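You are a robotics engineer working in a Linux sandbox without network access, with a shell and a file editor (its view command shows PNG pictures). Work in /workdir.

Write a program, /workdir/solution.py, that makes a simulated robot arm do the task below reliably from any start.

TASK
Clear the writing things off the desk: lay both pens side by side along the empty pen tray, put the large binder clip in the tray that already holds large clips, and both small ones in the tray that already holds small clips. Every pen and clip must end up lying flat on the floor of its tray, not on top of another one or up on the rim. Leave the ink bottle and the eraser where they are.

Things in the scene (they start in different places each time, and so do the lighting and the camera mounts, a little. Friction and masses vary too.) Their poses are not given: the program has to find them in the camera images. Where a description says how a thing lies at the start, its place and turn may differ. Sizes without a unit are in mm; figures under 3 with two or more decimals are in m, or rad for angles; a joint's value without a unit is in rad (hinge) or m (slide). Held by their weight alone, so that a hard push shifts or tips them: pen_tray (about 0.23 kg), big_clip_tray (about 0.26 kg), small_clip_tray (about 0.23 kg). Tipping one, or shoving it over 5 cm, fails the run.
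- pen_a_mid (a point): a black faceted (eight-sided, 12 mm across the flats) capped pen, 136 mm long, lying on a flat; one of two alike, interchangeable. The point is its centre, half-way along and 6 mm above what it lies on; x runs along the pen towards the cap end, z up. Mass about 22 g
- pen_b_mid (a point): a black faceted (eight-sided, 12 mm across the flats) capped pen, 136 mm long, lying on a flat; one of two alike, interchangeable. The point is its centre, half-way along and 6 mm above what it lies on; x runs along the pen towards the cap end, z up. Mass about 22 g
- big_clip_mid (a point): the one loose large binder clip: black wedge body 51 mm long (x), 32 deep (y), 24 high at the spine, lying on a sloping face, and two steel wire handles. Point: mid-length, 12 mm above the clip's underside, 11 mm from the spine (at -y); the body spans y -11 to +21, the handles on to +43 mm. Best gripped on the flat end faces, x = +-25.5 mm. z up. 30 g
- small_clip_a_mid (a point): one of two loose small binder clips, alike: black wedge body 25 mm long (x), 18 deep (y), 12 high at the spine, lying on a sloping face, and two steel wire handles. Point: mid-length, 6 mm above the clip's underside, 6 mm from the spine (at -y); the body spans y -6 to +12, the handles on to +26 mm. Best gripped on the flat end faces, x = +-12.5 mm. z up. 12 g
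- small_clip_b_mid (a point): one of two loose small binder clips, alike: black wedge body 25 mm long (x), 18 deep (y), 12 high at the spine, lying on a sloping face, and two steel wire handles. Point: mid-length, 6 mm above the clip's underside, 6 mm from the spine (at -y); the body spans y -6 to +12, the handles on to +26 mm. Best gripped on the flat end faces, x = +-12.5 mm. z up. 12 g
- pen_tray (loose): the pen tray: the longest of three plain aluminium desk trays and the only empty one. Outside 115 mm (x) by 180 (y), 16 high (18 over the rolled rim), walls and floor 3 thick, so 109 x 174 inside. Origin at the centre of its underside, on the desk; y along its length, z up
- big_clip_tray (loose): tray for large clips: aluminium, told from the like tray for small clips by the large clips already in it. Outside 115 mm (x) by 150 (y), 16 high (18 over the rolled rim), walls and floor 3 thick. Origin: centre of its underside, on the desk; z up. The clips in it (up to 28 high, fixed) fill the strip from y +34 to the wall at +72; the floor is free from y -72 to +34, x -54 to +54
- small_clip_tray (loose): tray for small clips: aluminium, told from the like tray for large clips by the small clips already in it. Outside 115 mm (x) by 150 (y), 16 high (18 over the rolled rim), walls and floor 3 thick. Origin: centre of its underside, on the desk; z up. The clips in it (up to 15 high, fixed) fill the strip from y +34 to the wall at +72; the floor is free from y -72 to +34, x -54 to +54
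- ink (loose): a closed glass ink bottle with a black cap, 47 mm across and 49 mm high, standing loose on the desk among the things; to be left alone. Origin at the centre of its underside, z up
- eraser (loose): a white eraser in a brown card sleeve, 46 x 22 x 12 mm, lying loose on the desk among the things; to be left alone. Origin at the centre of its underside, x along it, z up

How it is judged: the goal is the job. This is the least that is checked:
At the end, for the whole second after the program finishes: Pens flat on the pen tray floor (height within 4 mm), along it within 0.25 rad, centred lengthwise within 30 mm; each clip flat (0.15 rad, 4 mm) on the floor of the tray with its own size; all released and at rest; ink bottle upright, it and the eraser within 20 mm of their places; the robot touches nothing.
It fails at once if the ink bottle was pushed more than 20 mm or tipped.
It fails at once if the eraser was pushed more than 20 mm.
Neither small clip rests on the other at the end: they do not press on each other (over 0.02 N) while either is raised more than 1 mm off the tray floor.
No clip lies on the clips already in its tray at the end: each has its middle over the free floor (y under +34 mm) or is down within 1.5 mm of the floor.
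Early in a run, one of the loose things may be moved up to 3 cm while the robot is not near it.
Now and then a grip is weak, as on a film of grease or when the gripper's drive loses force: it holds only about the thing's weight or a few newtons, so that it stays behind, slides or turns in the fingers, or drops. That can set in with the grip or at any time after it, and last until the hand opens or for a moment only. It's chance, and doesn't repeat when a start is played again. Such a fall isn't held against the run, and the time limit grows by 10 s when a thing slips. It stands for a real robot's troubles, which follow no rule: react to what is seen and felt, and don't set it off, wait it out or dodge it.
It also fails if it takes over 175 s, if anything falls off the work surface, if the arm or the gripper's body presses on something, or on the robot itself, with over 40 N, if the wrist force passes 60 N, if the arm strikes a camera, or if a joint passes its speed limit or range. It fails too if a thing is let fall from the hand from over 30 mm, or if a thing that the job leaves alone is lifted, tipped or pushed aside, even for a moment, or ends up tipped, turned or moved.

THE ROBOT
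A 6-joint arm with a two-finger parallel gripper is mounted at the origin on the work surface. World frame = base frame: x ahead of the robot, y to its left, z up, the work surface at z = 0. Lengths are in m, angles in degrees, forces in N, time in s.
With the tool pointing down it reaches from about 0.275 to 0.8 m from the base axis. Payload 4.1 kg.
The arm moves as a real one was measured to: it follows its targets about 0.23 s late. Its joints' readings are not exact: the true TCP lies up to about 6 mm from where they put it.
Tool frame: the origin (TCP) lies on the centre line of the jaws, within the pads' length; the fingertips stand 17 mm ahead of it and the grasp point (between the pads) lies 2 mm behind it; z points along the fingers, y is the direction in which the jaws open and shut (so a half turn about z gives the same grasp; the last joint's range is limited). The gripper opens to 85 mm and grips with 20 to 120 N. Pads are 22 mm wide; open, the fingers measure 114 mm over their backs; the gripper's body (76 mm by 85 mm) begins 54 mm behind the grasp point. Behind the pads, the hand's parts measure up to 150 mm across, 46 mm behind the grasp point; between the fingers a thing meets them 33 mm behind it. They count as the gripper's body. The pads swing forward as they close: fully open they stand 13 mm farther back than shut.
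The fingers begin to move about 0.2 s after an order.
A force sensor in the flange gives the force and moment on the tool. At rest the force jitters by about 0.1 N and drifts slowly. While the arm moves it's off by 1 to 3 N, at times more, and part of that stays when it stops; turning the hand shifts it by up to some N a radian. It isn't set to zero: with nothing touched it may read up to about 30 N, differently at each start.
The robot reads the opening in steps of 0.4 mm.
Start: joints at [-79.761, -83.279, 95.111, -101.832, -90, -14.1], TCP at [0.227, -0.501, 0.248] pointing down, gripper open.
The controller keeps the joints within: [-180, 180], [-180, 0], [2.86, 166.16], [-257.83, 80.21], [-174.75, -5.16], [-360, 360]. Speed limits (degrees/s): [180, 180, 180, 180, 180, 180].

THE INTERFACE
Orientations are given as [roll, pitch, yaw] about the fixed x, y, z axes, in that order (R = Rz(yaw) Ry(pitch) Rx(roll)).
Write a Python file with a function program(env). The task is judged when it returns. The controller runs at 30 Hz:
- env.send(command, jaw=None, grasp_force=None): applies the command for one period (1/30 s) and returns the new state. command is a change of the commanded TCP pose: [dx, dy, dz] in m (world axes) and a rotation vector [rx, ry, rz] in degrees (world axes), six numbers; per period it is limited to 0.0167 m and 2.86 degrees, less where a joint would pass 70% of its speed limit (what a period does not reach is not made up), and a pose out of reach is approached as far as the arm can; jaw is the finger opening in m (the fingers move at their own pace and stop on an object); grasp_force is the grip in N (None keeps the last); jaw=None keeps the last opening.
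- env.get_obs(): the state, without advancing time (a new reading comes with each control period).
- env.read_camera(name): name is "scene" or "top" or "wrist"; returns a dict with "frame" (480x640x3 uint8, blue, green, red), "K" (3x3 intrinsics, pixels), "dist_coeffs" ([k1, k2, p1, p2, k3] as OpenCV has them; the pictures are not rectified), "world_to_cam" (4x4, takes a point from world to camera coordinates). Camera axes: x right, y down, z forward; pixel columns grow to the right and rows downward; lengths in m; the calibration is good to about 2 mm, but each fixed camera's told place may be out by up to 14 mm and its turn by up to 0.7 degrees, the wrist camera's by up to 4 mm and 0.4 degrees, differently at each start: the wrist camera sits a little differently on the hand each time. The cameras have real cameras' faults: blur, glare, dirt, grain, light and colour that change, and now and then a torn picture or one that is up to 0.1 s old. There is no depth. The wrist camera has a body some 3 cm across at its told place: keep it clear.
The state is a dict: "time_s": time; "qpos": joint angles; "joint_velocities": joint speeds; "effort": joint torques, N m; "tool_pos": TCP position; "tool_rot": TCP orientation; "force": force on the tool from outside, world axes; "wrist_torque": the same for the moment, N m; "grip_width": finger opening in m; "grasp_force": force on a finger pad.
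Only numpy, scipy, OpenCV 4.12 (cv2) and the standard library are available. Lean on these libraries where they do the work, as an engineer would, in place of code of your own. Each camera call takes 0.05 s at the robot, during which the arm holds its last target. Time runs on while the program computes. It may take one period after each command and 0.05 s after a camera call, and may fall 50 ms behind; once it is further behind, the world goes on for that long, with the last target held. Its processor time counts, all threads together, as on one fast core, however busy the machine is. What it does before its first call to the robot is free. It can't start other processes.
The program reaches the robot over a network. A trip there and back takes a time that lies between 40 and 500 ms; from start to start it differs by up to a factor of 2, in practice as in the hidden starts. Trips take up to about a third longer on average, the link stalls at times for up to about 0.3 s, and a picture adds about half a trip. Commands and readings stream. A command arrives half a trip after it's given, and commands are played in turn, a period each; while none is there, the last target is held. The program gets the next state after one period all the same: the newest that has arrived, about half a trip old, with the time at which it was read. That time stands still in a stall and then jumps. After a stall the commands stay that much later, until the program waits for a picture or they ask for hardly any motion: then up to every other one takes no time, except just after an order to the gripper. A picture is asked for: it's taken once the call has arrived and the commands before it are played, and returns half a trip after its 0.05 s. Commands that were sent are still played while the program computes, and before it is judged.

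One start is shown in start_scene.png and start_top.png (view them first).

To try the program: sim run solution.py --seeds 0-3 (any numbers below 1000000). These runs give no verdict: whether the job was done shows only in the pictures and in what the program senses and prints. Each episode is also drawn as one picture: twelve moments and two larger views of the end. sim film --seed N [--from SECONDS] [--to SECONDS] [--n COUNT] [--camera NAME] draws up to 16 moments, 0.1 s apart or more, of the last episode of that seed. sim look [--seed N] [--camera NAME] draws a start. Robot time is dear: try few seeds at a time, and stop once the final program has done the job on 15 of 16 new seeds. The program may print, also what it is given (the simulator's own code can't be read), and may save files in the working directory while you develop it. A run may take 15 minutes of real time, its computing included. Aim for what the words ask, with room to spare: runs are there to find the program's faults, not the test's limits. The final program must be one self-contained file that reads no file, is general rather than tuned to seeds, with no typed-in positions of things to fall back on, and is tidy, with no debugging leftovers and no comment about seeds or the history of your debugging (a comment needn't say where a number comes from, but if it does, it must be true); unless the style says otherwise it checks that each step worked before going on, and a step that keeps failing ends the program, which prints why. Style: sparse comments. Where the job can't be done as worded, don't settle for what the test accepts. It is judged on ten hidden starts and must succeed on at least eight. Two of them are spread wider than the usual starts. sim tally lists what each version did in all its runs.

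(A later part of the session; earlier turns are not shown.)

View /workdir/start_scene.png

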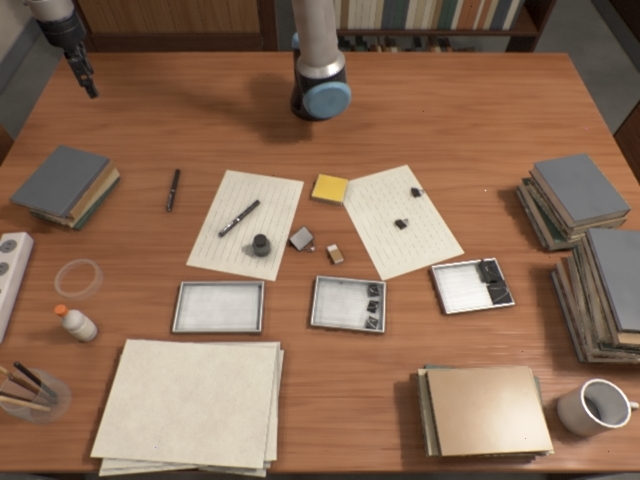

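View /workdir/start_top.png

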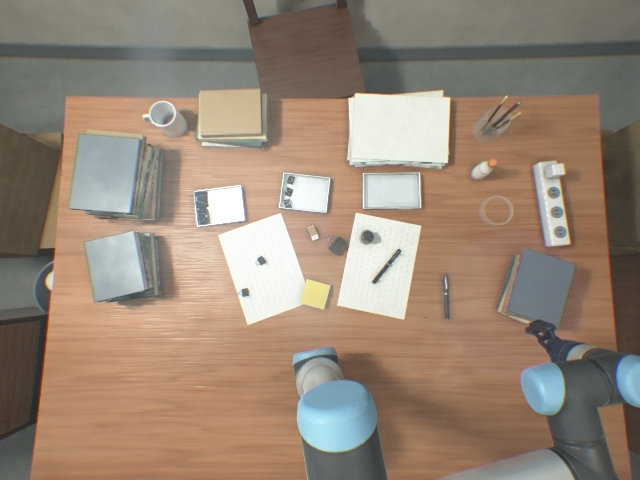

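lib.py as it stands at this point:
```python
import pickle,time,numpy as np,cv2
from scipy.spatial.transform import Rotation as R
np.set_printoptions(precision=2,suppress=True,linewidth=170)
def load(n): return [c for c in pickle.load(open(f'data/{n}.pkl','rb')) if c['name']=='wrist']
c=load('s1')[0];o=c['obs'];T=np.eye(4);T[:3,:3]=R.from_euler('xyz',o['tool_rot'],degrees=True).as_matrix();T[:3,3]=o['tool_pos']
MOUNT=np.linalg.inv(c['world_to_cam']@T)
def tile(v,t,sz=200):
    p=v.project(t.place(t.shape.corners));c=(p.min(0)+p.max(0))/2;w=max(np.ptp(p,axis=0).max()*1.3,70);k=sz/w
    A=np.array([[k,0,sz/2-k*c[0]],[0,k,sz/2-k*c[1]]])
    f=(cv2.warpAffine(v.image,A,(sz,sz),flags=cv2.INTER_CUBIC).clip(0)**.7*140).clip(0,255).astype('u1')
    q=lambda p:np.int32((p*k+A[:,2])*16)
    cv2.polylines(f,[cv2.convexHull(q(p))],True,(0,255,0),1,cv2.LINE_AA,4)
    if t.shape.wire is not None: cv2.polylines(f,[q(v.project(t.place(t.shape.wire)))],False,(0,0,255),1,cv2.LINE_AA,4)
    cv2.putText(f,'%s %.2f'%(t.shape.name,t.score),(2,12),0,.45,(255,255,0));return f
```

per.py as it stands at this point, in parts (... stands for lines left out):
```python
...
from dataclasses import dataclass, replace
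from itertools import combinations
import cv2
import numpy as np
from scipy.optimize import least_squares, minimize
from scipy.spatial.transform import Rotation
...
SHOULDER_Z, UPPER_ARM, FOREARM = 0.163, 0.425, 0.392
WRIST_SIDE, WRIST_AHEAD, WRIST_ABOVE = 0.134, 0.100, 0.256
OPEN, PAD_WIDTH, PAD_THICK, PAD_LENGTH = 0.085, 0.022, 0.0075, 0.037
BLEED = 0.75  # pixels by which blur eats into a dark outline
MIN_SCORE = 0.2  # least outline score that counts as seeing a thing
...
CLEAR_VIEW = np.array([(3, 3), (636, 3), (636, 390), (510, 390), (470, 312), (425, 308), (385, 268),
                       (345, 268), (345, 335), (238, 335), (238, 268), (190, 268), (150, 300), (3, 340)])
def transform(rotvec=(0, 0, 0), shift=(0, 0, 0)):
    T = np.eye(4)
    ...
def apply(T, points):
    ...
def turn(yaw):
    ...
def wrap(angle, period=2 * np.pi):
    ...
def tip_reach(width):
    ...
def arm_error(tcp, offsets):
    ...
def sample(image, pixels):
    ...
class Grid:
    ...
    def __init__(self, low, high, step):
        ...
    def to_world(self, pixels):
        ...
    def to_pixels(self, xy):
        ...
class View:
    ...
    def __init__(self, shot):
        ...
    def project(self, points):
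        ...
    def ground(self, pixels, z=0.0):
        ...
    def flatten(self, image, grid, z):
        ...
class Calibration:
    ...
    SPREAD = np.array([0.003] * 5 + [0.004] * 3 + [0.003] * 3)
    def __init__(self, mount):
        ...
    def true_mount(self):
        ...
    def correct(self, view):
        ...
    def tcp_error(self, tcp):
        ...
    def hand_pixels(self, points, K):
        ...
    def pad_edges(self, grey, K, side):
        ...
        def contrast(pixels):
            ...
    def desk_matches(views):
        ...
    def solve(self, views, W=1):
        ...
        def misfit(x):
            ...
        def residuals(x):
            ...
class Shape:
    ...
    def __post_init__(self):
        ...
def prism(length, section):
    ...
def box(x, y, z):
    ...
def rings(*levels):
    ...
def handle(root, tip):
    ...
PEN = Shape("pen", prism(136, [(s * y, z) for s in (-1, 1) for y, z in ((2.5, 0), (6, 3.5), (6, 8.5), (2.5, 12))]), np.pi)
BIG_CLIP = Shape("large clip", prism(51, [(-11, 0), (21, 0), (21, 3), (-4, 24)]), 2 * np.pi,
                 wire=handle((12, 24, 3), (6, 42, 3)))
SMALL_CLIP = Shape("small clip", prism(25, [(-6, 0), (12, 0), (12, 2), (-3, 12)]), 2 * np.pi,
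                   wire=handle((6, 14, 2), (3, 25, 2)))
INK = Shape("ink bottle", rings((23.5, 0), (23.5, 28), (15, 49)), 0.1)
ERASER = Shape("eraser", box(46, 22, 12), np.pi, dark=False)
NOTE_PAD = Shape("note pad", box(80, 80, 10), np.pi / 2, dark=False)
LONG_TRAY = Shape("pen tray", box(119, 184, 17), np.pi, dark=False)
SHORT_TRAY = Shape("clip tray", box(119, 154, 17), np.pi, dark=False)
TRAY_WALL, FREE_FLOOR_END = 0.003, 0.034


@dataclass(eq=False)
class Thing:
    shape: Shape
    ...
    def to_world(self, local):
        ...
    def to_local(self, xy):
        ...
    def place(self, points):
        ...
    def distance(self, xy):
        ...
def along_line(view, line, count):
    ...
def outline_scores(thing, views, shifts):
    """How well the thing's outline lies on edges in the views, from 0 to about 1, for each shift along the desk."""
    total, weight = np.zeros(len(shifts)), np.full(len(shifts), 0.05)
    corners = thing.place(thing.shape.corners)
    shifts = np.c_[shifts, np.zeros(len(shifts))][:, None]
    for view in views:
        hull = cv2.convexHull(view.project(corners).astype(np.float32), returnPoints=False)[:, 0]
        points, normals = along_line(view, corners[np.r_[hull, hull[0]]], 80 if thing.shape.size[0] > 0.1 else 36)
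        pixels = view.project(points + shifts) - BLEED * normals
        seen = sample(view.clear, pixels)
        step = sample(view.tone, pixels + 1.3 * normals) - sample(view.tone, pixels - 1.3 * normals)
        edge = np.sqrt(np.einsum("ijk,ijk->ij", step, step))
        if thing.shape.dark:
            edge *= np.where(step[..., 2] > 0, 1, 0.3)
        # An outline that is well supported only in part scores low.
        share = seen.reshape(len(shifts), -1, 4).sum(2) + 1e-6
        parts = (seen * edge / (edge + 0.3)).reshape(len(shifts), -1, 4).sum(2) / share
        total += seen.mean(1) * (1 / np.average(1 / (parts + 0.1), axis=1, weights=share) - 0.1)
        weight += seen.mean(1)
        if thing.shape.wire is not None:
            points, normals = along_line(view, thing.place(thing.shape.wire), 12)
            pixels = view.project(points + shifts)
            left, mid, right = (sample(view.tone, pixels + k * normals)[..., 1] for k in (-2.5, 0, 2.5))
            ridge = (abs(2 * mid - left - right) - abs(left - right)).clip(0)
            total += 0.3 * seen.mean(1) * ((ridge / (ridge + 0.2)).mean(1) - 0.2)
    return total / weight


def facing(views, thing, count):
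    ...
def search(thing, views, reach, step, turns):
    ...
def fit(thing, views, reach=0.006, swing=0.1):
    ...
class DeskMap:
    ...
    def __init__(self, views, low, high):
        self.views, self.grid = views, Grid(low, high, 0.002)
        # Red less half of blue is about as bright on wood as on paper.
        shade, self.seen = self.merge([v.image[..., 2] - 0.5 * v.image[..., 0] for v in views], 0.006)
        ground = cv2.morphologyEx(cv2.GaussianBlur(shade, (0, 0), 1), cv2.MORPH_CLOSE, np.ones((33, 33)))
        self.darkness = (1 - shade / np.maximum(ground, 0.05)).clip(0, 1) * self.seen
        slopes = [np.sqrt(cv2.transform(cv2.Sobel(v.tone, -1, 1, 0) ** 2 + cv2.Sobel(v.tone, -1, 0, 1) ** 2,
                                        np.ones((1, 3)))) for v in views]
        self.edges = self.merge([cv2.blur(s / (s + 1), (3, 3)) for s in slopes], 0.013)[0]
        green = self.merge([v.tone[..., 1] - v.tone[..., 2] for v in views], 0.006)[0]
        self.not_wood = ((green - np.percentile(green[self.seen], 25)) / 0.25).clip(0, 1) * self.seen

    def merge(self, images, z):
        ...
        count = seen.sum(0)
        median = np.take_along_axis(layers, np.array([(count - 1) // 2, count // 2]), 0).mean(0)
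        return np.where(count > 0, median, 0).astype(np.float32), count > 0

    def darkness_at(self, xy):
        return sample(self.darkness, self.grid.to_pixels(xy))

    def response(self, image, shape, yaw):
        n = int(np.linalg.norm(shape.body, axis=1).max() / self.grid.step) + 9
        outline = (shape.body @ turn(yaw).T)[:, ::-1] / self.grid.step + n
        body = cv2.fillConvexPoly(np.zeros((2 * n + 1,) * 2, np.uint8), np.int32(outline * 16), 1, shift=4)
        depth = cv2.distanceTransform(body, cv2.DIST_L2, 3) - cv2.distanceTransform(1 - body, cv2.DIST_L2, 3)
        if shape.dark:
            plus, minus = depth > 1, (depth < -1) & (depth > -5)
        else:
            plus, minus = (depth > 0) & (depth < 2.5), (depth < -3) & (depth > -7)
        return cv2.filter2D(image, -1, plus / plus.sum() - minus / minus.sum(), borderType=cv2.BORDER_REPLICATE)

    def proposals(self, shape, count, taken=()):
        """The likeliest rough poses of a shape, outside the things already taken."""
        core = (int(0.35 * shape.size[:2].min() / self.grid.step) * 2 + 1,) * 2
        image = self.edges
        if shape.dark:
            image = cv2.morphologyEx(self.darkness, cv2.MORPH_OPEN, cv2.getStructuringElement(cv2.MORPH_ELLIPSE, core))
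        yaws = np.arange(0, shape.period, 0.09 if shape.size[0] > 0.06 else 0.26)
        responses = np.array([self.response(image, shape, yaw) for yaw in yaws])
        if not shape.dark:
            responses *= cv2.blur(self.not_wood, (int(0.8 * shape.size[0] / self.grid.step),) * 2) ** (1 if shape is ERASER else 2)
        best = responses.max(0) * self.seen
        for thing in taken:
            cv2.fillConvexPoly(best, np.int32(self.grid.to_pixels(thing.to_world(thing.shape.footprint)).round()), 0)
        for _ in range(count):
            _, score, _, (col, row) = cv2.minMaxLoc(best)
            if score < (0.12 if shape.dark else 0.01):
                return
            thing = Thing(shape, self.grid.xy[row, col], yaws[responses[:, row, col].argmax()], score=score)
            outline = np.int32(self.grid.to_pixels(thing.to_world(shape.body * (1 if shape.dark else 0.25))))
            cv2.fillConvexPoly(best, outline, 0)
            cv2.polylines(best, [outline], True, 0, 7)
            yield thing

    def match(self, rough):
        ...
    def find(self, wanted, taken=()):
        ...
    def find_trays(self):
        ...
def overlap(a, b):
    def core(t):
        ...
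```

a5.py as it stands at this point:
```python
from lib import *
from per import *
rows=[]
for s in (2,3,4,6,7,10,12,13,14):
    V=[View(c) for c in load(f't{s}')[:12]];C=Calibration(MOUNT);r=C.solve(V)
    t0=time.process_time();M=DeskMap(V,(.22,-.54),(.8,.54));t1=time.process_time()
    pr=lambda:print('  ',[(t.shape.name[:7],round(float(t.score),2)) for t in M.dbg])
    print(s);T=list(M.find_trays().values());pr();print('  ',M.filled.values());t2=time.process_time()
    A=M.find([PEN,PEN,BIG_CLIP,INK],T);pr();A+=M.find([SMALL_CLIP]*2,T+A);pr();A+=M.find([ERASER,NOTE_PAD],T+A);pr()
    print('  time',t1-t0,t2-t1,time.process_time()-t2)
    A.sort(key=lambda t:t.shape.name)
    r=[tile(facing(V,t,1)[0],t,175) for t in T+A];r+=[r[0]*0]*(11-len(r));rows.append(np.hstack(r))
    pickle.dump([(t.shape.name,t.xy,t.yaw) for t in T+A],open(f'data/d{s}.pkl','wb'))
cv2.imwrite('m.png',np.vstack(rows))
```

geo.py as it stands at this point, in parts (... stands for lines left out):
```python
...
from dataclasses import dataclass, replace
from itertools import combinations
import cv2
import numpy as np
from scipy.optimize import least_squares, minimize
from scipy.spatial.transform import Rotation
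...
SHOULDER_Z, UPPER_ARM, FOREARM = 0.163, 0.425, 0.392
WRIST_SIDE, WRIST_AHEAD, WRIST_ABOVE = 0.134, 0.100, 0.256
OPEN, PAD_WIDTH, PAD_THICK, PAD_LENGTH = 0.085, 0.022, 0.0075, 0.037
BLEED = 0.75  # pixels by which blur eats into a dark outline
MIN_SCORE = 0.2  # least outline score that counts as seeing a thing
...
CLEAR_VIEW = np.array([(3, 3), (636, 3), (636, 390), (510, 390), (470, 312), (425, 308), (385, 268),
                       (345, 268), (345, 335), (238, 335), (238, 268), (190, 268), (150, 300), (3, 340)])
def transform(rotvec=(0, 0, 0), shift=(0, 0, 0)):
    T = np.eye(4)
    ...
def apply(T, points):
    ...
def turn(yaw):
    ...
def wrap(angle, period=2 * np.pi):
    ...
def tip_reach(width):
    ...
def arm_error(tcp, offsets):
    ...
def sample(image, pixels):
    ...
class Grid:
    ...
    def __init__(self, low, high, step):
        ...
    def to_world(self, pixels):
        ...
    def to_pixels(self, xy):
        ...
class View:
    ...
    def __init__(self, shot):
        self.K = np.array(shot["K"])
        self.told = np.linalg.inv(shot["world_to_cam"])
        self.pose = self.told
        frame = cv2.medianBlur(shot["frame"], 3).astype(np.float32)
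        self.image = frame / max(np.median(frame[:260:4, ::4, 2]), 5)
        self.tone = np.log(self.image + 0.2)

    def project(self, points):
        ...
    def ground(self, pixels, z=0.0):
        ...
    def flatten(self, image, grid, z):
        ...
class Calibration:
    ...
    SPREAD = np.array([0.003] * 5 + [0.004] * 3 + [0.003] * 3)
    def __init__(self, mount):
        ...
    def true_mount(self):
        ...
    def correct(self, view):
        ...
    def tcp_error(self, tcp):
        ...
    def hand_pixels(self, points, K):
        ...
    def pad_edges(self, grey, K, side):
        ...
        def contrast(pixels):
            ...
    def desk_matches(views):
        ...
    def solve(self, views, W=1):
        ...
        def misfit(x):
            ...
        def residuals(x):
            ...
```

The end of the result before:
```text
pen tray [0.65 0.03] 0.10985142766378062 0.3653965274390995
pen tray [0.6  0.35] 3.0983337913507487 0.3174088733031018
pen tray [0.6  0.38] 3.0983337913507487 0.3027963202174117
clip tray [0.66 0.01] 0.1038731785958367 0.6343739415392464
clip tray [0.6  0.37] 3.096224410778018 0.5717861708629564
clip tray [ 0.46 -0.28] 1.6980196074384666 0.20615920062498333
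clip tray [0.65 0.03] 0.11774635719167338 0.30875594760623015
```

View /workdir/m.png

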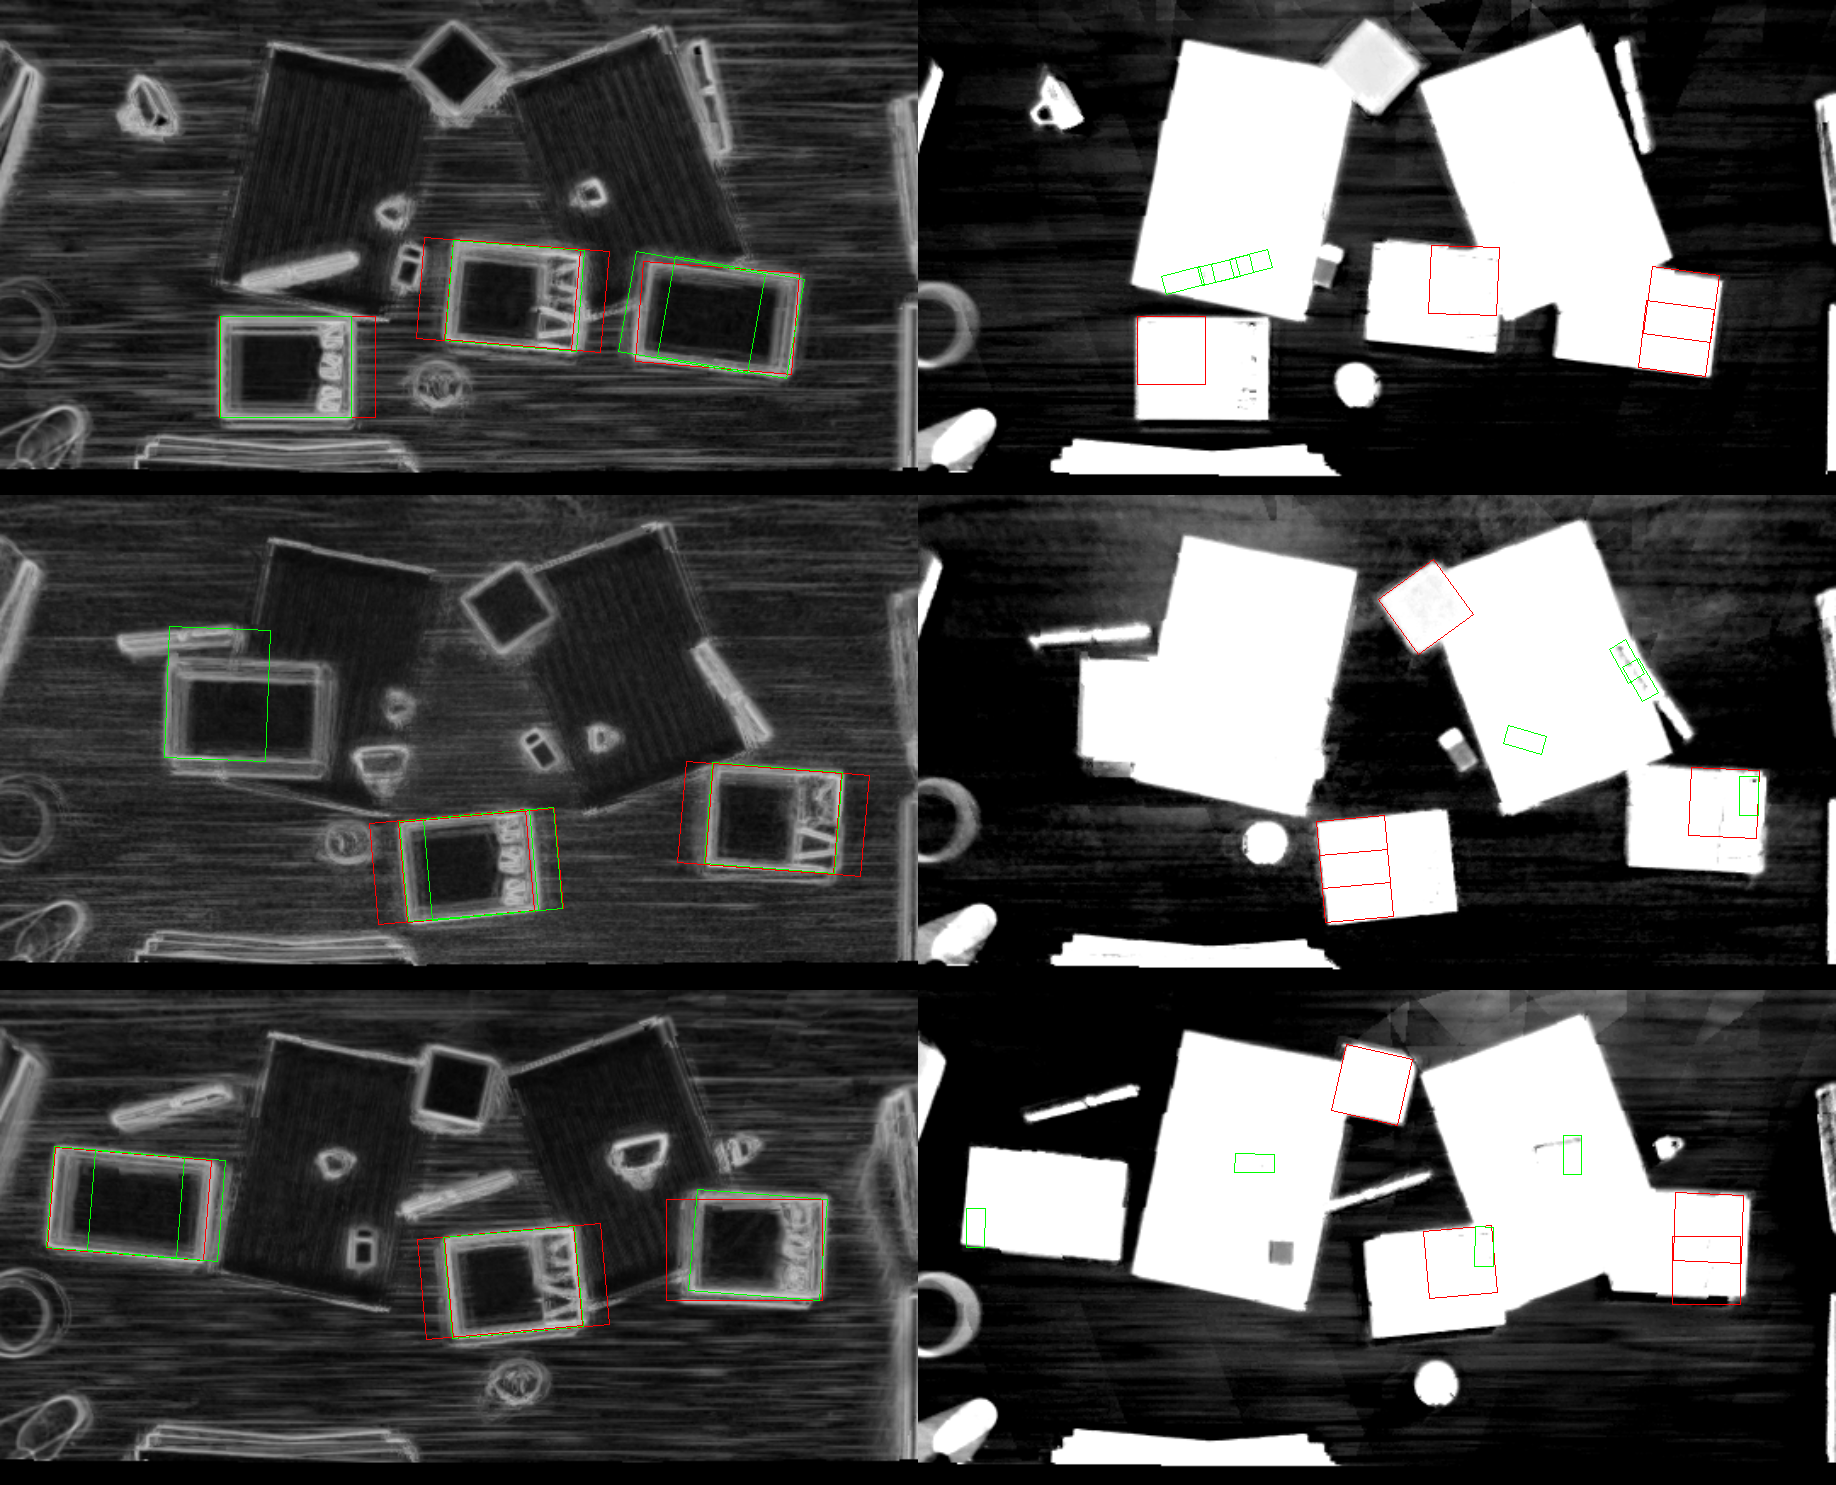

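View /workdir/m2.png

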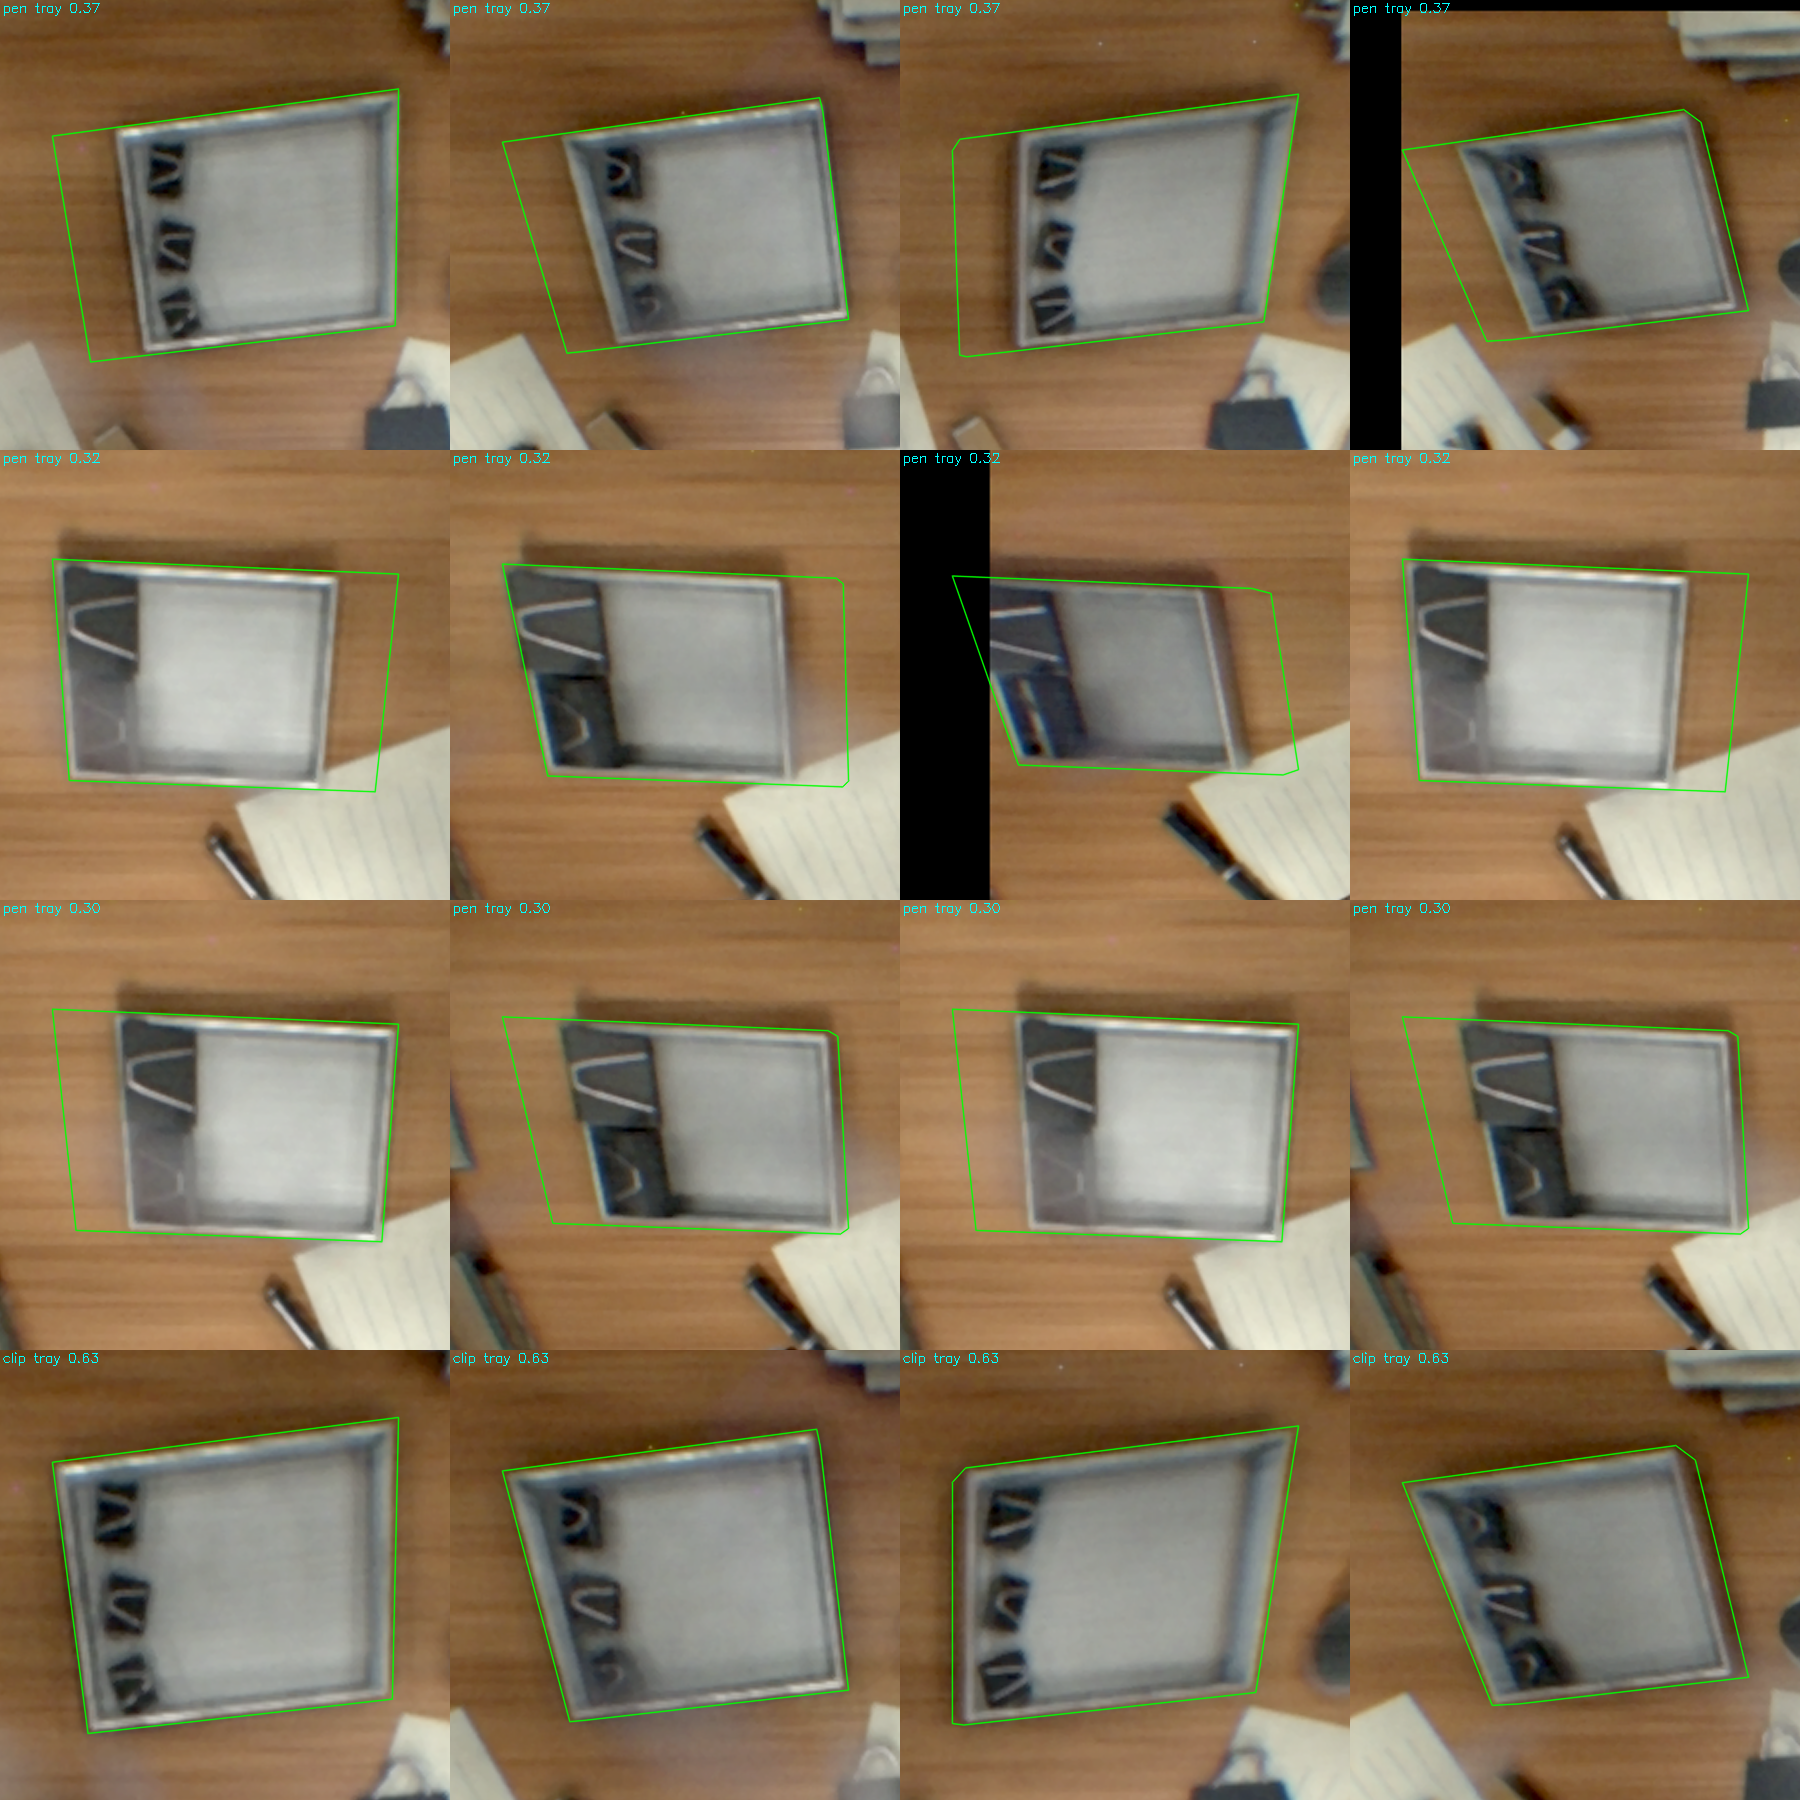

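```bash
cd /workdir; python3 - <<'E'
s=open('vis.txt').read()
a=s.index("    def response");b=s.index("        best = responses.max")
s=s[:a]+'''    def response(self, image, shape, yaw):
        """How much each place looks like the middle of the shape turned by yaw, judged by all four sides."""
        rows, cols = self.grid.shape
        n = int(np.hypot(rows, cols))
        level = cv2.getRotationMatrix2D((cols / 2, rows / 2), -np.degrees(yaw), 1)
        level[:, 2] += (n - cols) / 2, (n - rows) / 2
        image = cv2.warpAffine(image, level, (n, n), borderMode=cv2.BORDER_REPLICATE)
        x, y = np.rint(shape.size[:2] / 2 / self.grid.step).astype(int)
        out, band = (4, 5) if shape.dark else (-1, 3)
        ends, flanks = cv2.blur(image, (2 * y - 1, band)), cv2.blur(image, (band, 2 * x - 1))
        sides = np.array([np.roll(ends, s * (x + out), 0) for s in (-1, 1)] +
                         [np.roll(flanks, s * (y + out), 1) for s in (-1, 1)])
        if shape.dark:
            result = cv2.blur(image, (2 * y - 1, 2 * x - 1)) - (sides.max(0) + sides.mean(0)) / 2
        else:
            result = sides.min(0) - 0.7 * cv2.blur(image, (y | 1, x | 1))
        return cv2.warpAffine(result, level, (cols, rows), flags=cv2.INTER_LINEAR | cv2.WARP_INVERSE_MAP)

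    def proposals(self, shape, count, taken=()):
        """The likeliest rough poses of a shape, outside the things already taken."""
        core = (int(0.35 * shape.size[:2].min() / self.grid.step) * 2 + 1,) * 2
        image = self.edges
        if shape.dark:
            image = cv2.morphologyEx(self.darkness, cv2.MORPH_OPEN, cv2.getStructuringElement(cv2.MORPH_ELLIPSE, core))
        yaws = np.arange(0, min(shape.period, np.pi), 0.09 if shape.size[0] > 0.06 else 0.26)
        responses = np.array([self.response(image, shape, yaw) for yaw in yaws])
        if not shape.dark:
            responses *= cv2.blur(self.not_wood, core) ** (0.5 if shape is ERASER else 2)
'''+s[b:]
s=s.replace("box(119, 184","box(116, 181").replace("box(119, 154","box(116, 151").replace("box(80, 80","box(76, 76").replace("clip(0, 1) * self.seen\n\n    def merge","clip(0.01, 1)\n\n    def merge")
s=s.replace('''score=score)
''','''score=score)
            thing.xy = thing.to_world(-(shape.body.min(0) + shape.body.max(0)) / 2)
''')
s=s.replace("view.project(points + shifts) - BLEED * normals","view.project(points + shifts) - BLEED * thing.shape.dark * normals")
open('vis.txt','w').write(s)
E
cat geo.py vis.txt > per.py; rm m.png; OMP_NUM_THREADS=1 python3 a5.py
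```

View /workdir/m.png

```text
2
   [('pen tra', 0.61), ('pen tra', 0.34), ('pen tra', 0.18), ('clip tr', 0.59), ('clip tr', 0.48), ('clip tr', 0.5), ('clip tr', 0.23)]
   dict_values([np.float32(0.83000803), np.float32(0.75610054)])
   [('pen', 0.48), ('pen', 0.5), ('pen', 0.44), ('pen', 0.36), ('large c', 0.37), ('large c', 0.2), ('large c', 0.13), ('ink bot', 0.29), ('ink bot', 0.4)]
   [('small c', 0.71), ('small c', 0.45), ('small c', 0.38), ('small c', 0.39)]
   [('eraser', 0.63), ('eraser', 0.31), ('eraser', 0.35), ('note pa', 0.45), ('note pa', 0.33), ('note pa', 0.17)]
  time 0.16978523 0.6681900000000001 1.7031362190000001
3
   [('pen tra', 0.67), ('pen tra', 0.38), ('pen tra', 0.35), ('clip tr', 0.77), ('clip tr', 0.62), ('clip tr', 0.38), ('clip tr', 0.41)]
   dict_values([np.float32(0.808187), np.float32(0.5801965)])
   [('pen', 0.73), ('pen', 0.78), ('pen', 0.56), ('pen', 0.52), ('large c', 0.63), ('large c', 0.32), ('large c', 0.26), ('ink bot', 0.4), ('ink bot', 0.58), ('ink bot', 0.11)]
   [('small c', 0.71), ('small c', 0.39), ('small c', 0.5), ('small c', 0.34)]
   [('eraser', 0.66), ('eraser', 0.47), ('eraser', 0.5), ('note pa', 0.57), ('note pa', 0.3), ('note pa', 0.31)]
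  time 0.16063730000000032 0.6152882899999996 1.700721379
4
   [('pen tra', 0.58), ('pen tra', 0.31), ('pen tra', 0.34), ('clip tr', 0.74), ('clip tr', 0.63), ('clip tr', 0.46), ('clip tr', 0.45)]
   dict_values([np.float32(0.68679875), np.float32(0.8931719)])
   [('pen', 0.71), ('pen', 0.58), ('pen', 0.46), ('pen', 0.27), ('large c', 0.76), ('large c', 0.32), ('large c', 0.22), ('ink bot', 0.31), ('ink bot', 0.52), ('ink bot', 0.14)]
   [('small c', 0.72), ('small c', 0.63), ('small c', 0.44), ('small c', 0.44)]
   [('eraser', 0.63), ('eraser', 0.4), ('eraser', 0.27), ('note pa', 0.42), ('note pa', 0.3), ('note pa', 0.27)]
  time 0.15786638000000064 0.5786288899999992 1.6806721190000005
6
   [('pen tra', 0.34), ('pen tra', 0.24), ('pen tra', 0.27), ('clip tr', 0.69), ('clip tr', 0.58), ('clip tr', 0.25), ('clip tr', 0.35)]
   dict_values([np.float32(0.7125481), np.float32(0.8175729)])
   [('pen', 0.6), ('pen', 0.58), ('pen', 0.57), ('pen', 0.31), ('large c', 0.43), ('large c', 0.3), ('large c', 0.2), ('ink bot', 0.44), ('ink bot', 0.3), ('ink bot', 0.07)]
   [('small c', 0.67), ('small c', 0.51), ('small c', 0.49), ('small c', 0.54)]
   [('eraser', 0.6), ('eraser', 0.39), ('eraser', 0.38), ('note pa', 0.4), ('note pa', 0.26), ('note pa', 0.23)]
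  time 0.15824565000000135 0.5947403099999988 1.6631966690000013
7
   [('pen tra', 0.73), ('pen tra', 0.33), ('pen tra', 0.26), ('clip tr', 0.73), ('clip tr', 0.72), ('clip tr', 0.37), ('clip tr', 0.24)]
   dict_values([np.float32(0.8469682), np.float32(0.6649535)])
   [('pen', 0.61), ('pen', 0.61), ('pen', 0.52), ('pen', 0.49), ('large c', 0.3), ('large c', 0.26), ('large c', 0.39), ('ink bot', 0.51), ('ink bot', 0.34), ('ink bot', 0.35)]
   [('small c', 0.79), ('small c', 0.47), ('small c', 0.36), ('small c', 0.37)]
   [('eraser', 0.66), ('eraser', 0.42), ('eraser', 0.29), ('note pa', 0.48), ('note pa', 0.28), ('note pa', 0.27)]
  time 0.1568323300000003 0.5961149600000013 1.699511589
10
   [('pen tra', 0.68), ('pen tra', 0.38), ('pen tra', 0.24), ('clip tr', 0.63), ('clip tr', 0.62), ('clip tr', 0.56), ('clip tr', 0.25)]
   dict_values([np.float32(0.92961645), np.float32(0.63402224)])
   [('pen', 0.63), ('pen', 0.61), ('pen', 0.48), ('pen', 0.2), ('large c', 0.69), ('large c', 0.28), ('large c', 0.28), ('ink bot', 0.32), ('ink bot', 0.46)]
   [('small c', 0.6), ('small c', 0.5), ('small c', 0.35), ('small c', 0.41)]
   [('eraser', 0.23), ('eraser', 0.46), ('eraser', 0.46), ('note pa', 0.48), ('note pa', 0.27), ('note pa', 0.28)]
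  time 0.1575519000000014 0.6676746999999992 1.74287365
12
   [('pen tra', 0.79), ('pen tra', 0.33), ('pen tra', 0.37), ('clip tr', 0.77), ('clip tr', 0.73), ('clip tr', 0.64), ('clip tr', 0.48)]
   dict_values([np.float32(0.7875709), np.float32(0.7093083)])
   [('pen', 0.73), ('pen', 0.73), ('pen', 0.66), ('pen', 0.4), ('large c', 0.64), ('large c', 0.28), ('large c', 0.28), ('ink bot', 0.29), ('ink bot', 0.56), ('ink bot', 0.22)]
   [('small c', 0.58), ('small c', 0.36), ('small c', 0.55), ('small c', 0.46)]
   [('eraser', 0.65), ('eraser', 0.55), ('eraser', 0.54), ('note pa', 0.52), ('note pa', 0.35), ('note pa', 0.27)]
  time 0.15419881000000046 0.6149865299999995 1.759878790000002
13
   [('pen tra', 0.6), ('pen tra', 0.34), ('pen tra', 0.28), ('clip tr', 0.6), ('clip tr', 0.66), ('clip tr', 0.4), ('clip tr', 0.2)]
   dict_values([np.float32(0.633897), np.float32(0.8736385)])
   [('pen', 0.66), ('pen', 0.65), ('pen', 0.49), ('pen', 0.32), ('large c', 0.28), ('large c', 0.43), ('large c', 0.23), ('ink bot', 0.32), ('ink bot', 0.53), ('ink bot', 0.11)]
   [('small c', 0.76), ('small c', 0.61), ('small c', 0.37), ('small c', 0.31)]
   [('eraser', 0.38), ('eraser', 0.55), ('eraser', 0.45), ('note pa', 0.43), ('note pa', 0.25), ('note pa', 0.21)]
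  time 0.1556800299999992 0.6434386700000019 1.8139020499999994
14
   [('pen tra', 0.74), ('pen tra', 0.23), ('pen tra', 0.26), ('clip tr', 0.63), ('clip tr', 0.65), ('clip tr', 0.31), ('clip tr', 0.17)]
   dict_values([np.float32(0.8577603), np.float32(0.6733096)])
   [('pen', 0.62), ('pen', 0.75), ('pen', 0.51), ('pen', 0.54), ('large c', 0.62), ('large c', 0.28), ('large c', 0.21), ('ink bot', 0.32), ('ink bot', 0.51), ('ink bot', 0.13)]
   [('small c', 0.71), ('small c', 0.64), ('small c', 0.41), ('small c', 0.42)]
   [('eraser', 0.65), ('eraser', 0.36), ('eraser', 0.46), ('note pa', 0.53), ('note pa', 0.28), ('note pa', 0.26)]
  time 0.15230391999999782 0.6373138200000028 1.7007238299999976
```

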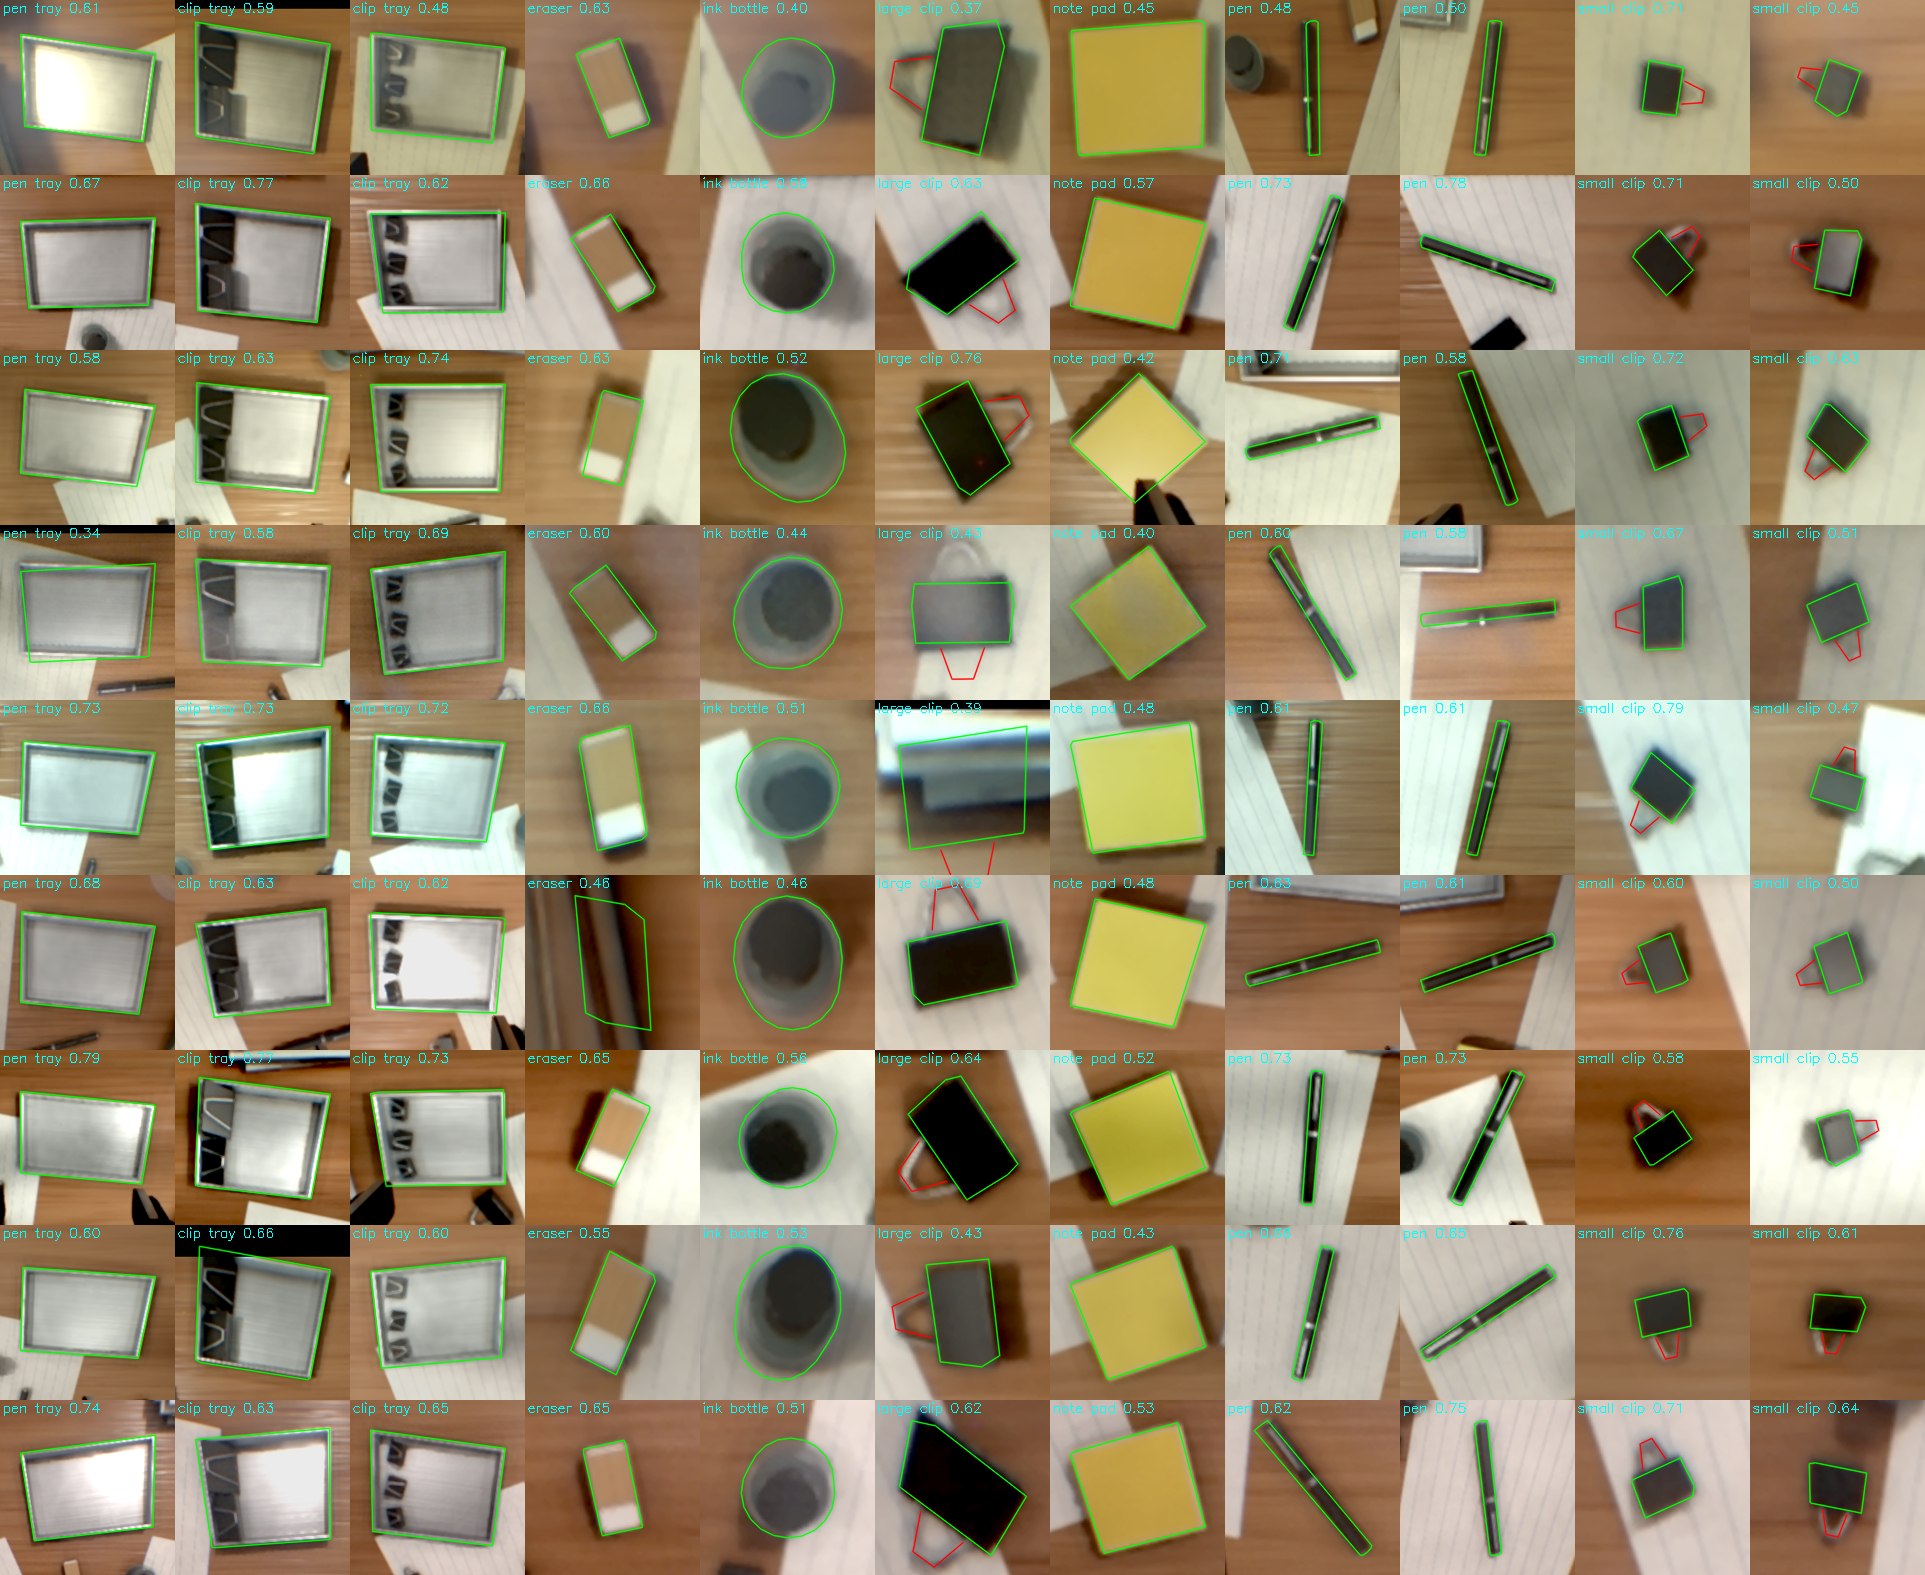

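```bash
cd /workdir; sed -i 's|frame = cv2.medianBlur(shot\["frame"\], 3).astype(np.float32)|frame = cv2.GaussianBlur(shot["frame"].astype(np.float32), (0, 0), 0.6)|' geo.py; cat geo.py vis.txt > per.py; cat > a8.py <<'E'
from lib import *
from per import *
D={};rows=[]
for s in (2,3,4,6,7,10,12,13,14):
    V=[View(c) for c in load(f't{s}')[:12]];C=Calibration(MOUNT);r=C.solve(V);d=pickle.load(open(f'data/d{s}.pkl','rb'));D[s]=V,d
    M=DeskMap(V,(.22,-.54),(.8,.54));r=[]
    for n,xy,yaw in d[1:3]:
        t=Thing(SHORT_TRAY,xy,yaw);g=t.to_world(Grid((-.06,-.01),(.06,.08),.0005).xy)
        r.append(cv2.cvtColor((M.darkness_at(g)*255).astype('u1'),8))
        r.append((np.median([sample(v.image,v.project(np.dstack([g,g[...,0]*0+.012]))) for v in facing(V,t,3)],0)*120).clip(0,255).astype('u1'))
    rows.append(np.vstack(r))
cv2.imwrite('m.png',np.hstack(rows))
for name,L,p in (('large clip',51,[-11,21,3,-4,24,12,3,6,42,3]),('small clip',25,[-6,12,2,-3,12,6,2,3,25,2])):
    mk=lambda p:Shape(name,prism(L,[(p[0],0),(p[1],0),(p[1],p[2]),(p[3],p[4])]),7,wire=handle((p[5],p[1]+3,p[6]),p[7:]))
    I=[]
    for s,(V,d) in D.items():
        for n,xy,yaw in d:
            if n==name and not(L==51 and s in(6,7)): t=Thing(mk(p),xy,yaw);I.append((t,facing(V,t,6)))
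    f=lambda p:np.mean([search(replace(t,shape=mk(p)),v,.0015,.0005,[0])[0].score for t,v in I])
    p=np.array(p,float);b=f(p);print(b)
    for st in (2,1,1,1,.5,.5):
        for i in range(1,len(p)):
            for sg in (1,-1):
                q=p.copy();q[i]+=sg*st;v=f(q)
                if v>b:b,p=v,q;break
    print(name,p,b)
E
OMP_NUM_THREADS=1 python3 a8.py
```

View /workdir/m.png

```text
0.6140286618641365
large clip [-11.   24.    2.   -9.5  25.5  13.    1.    5.5  42.5   1.5] 0.7571980981700126
0.6263158121246918
small clip [-6.  15.   1.5 -6.  12.5  5.   2.   2.  22.5  4. ] 0.7076985826435409
```

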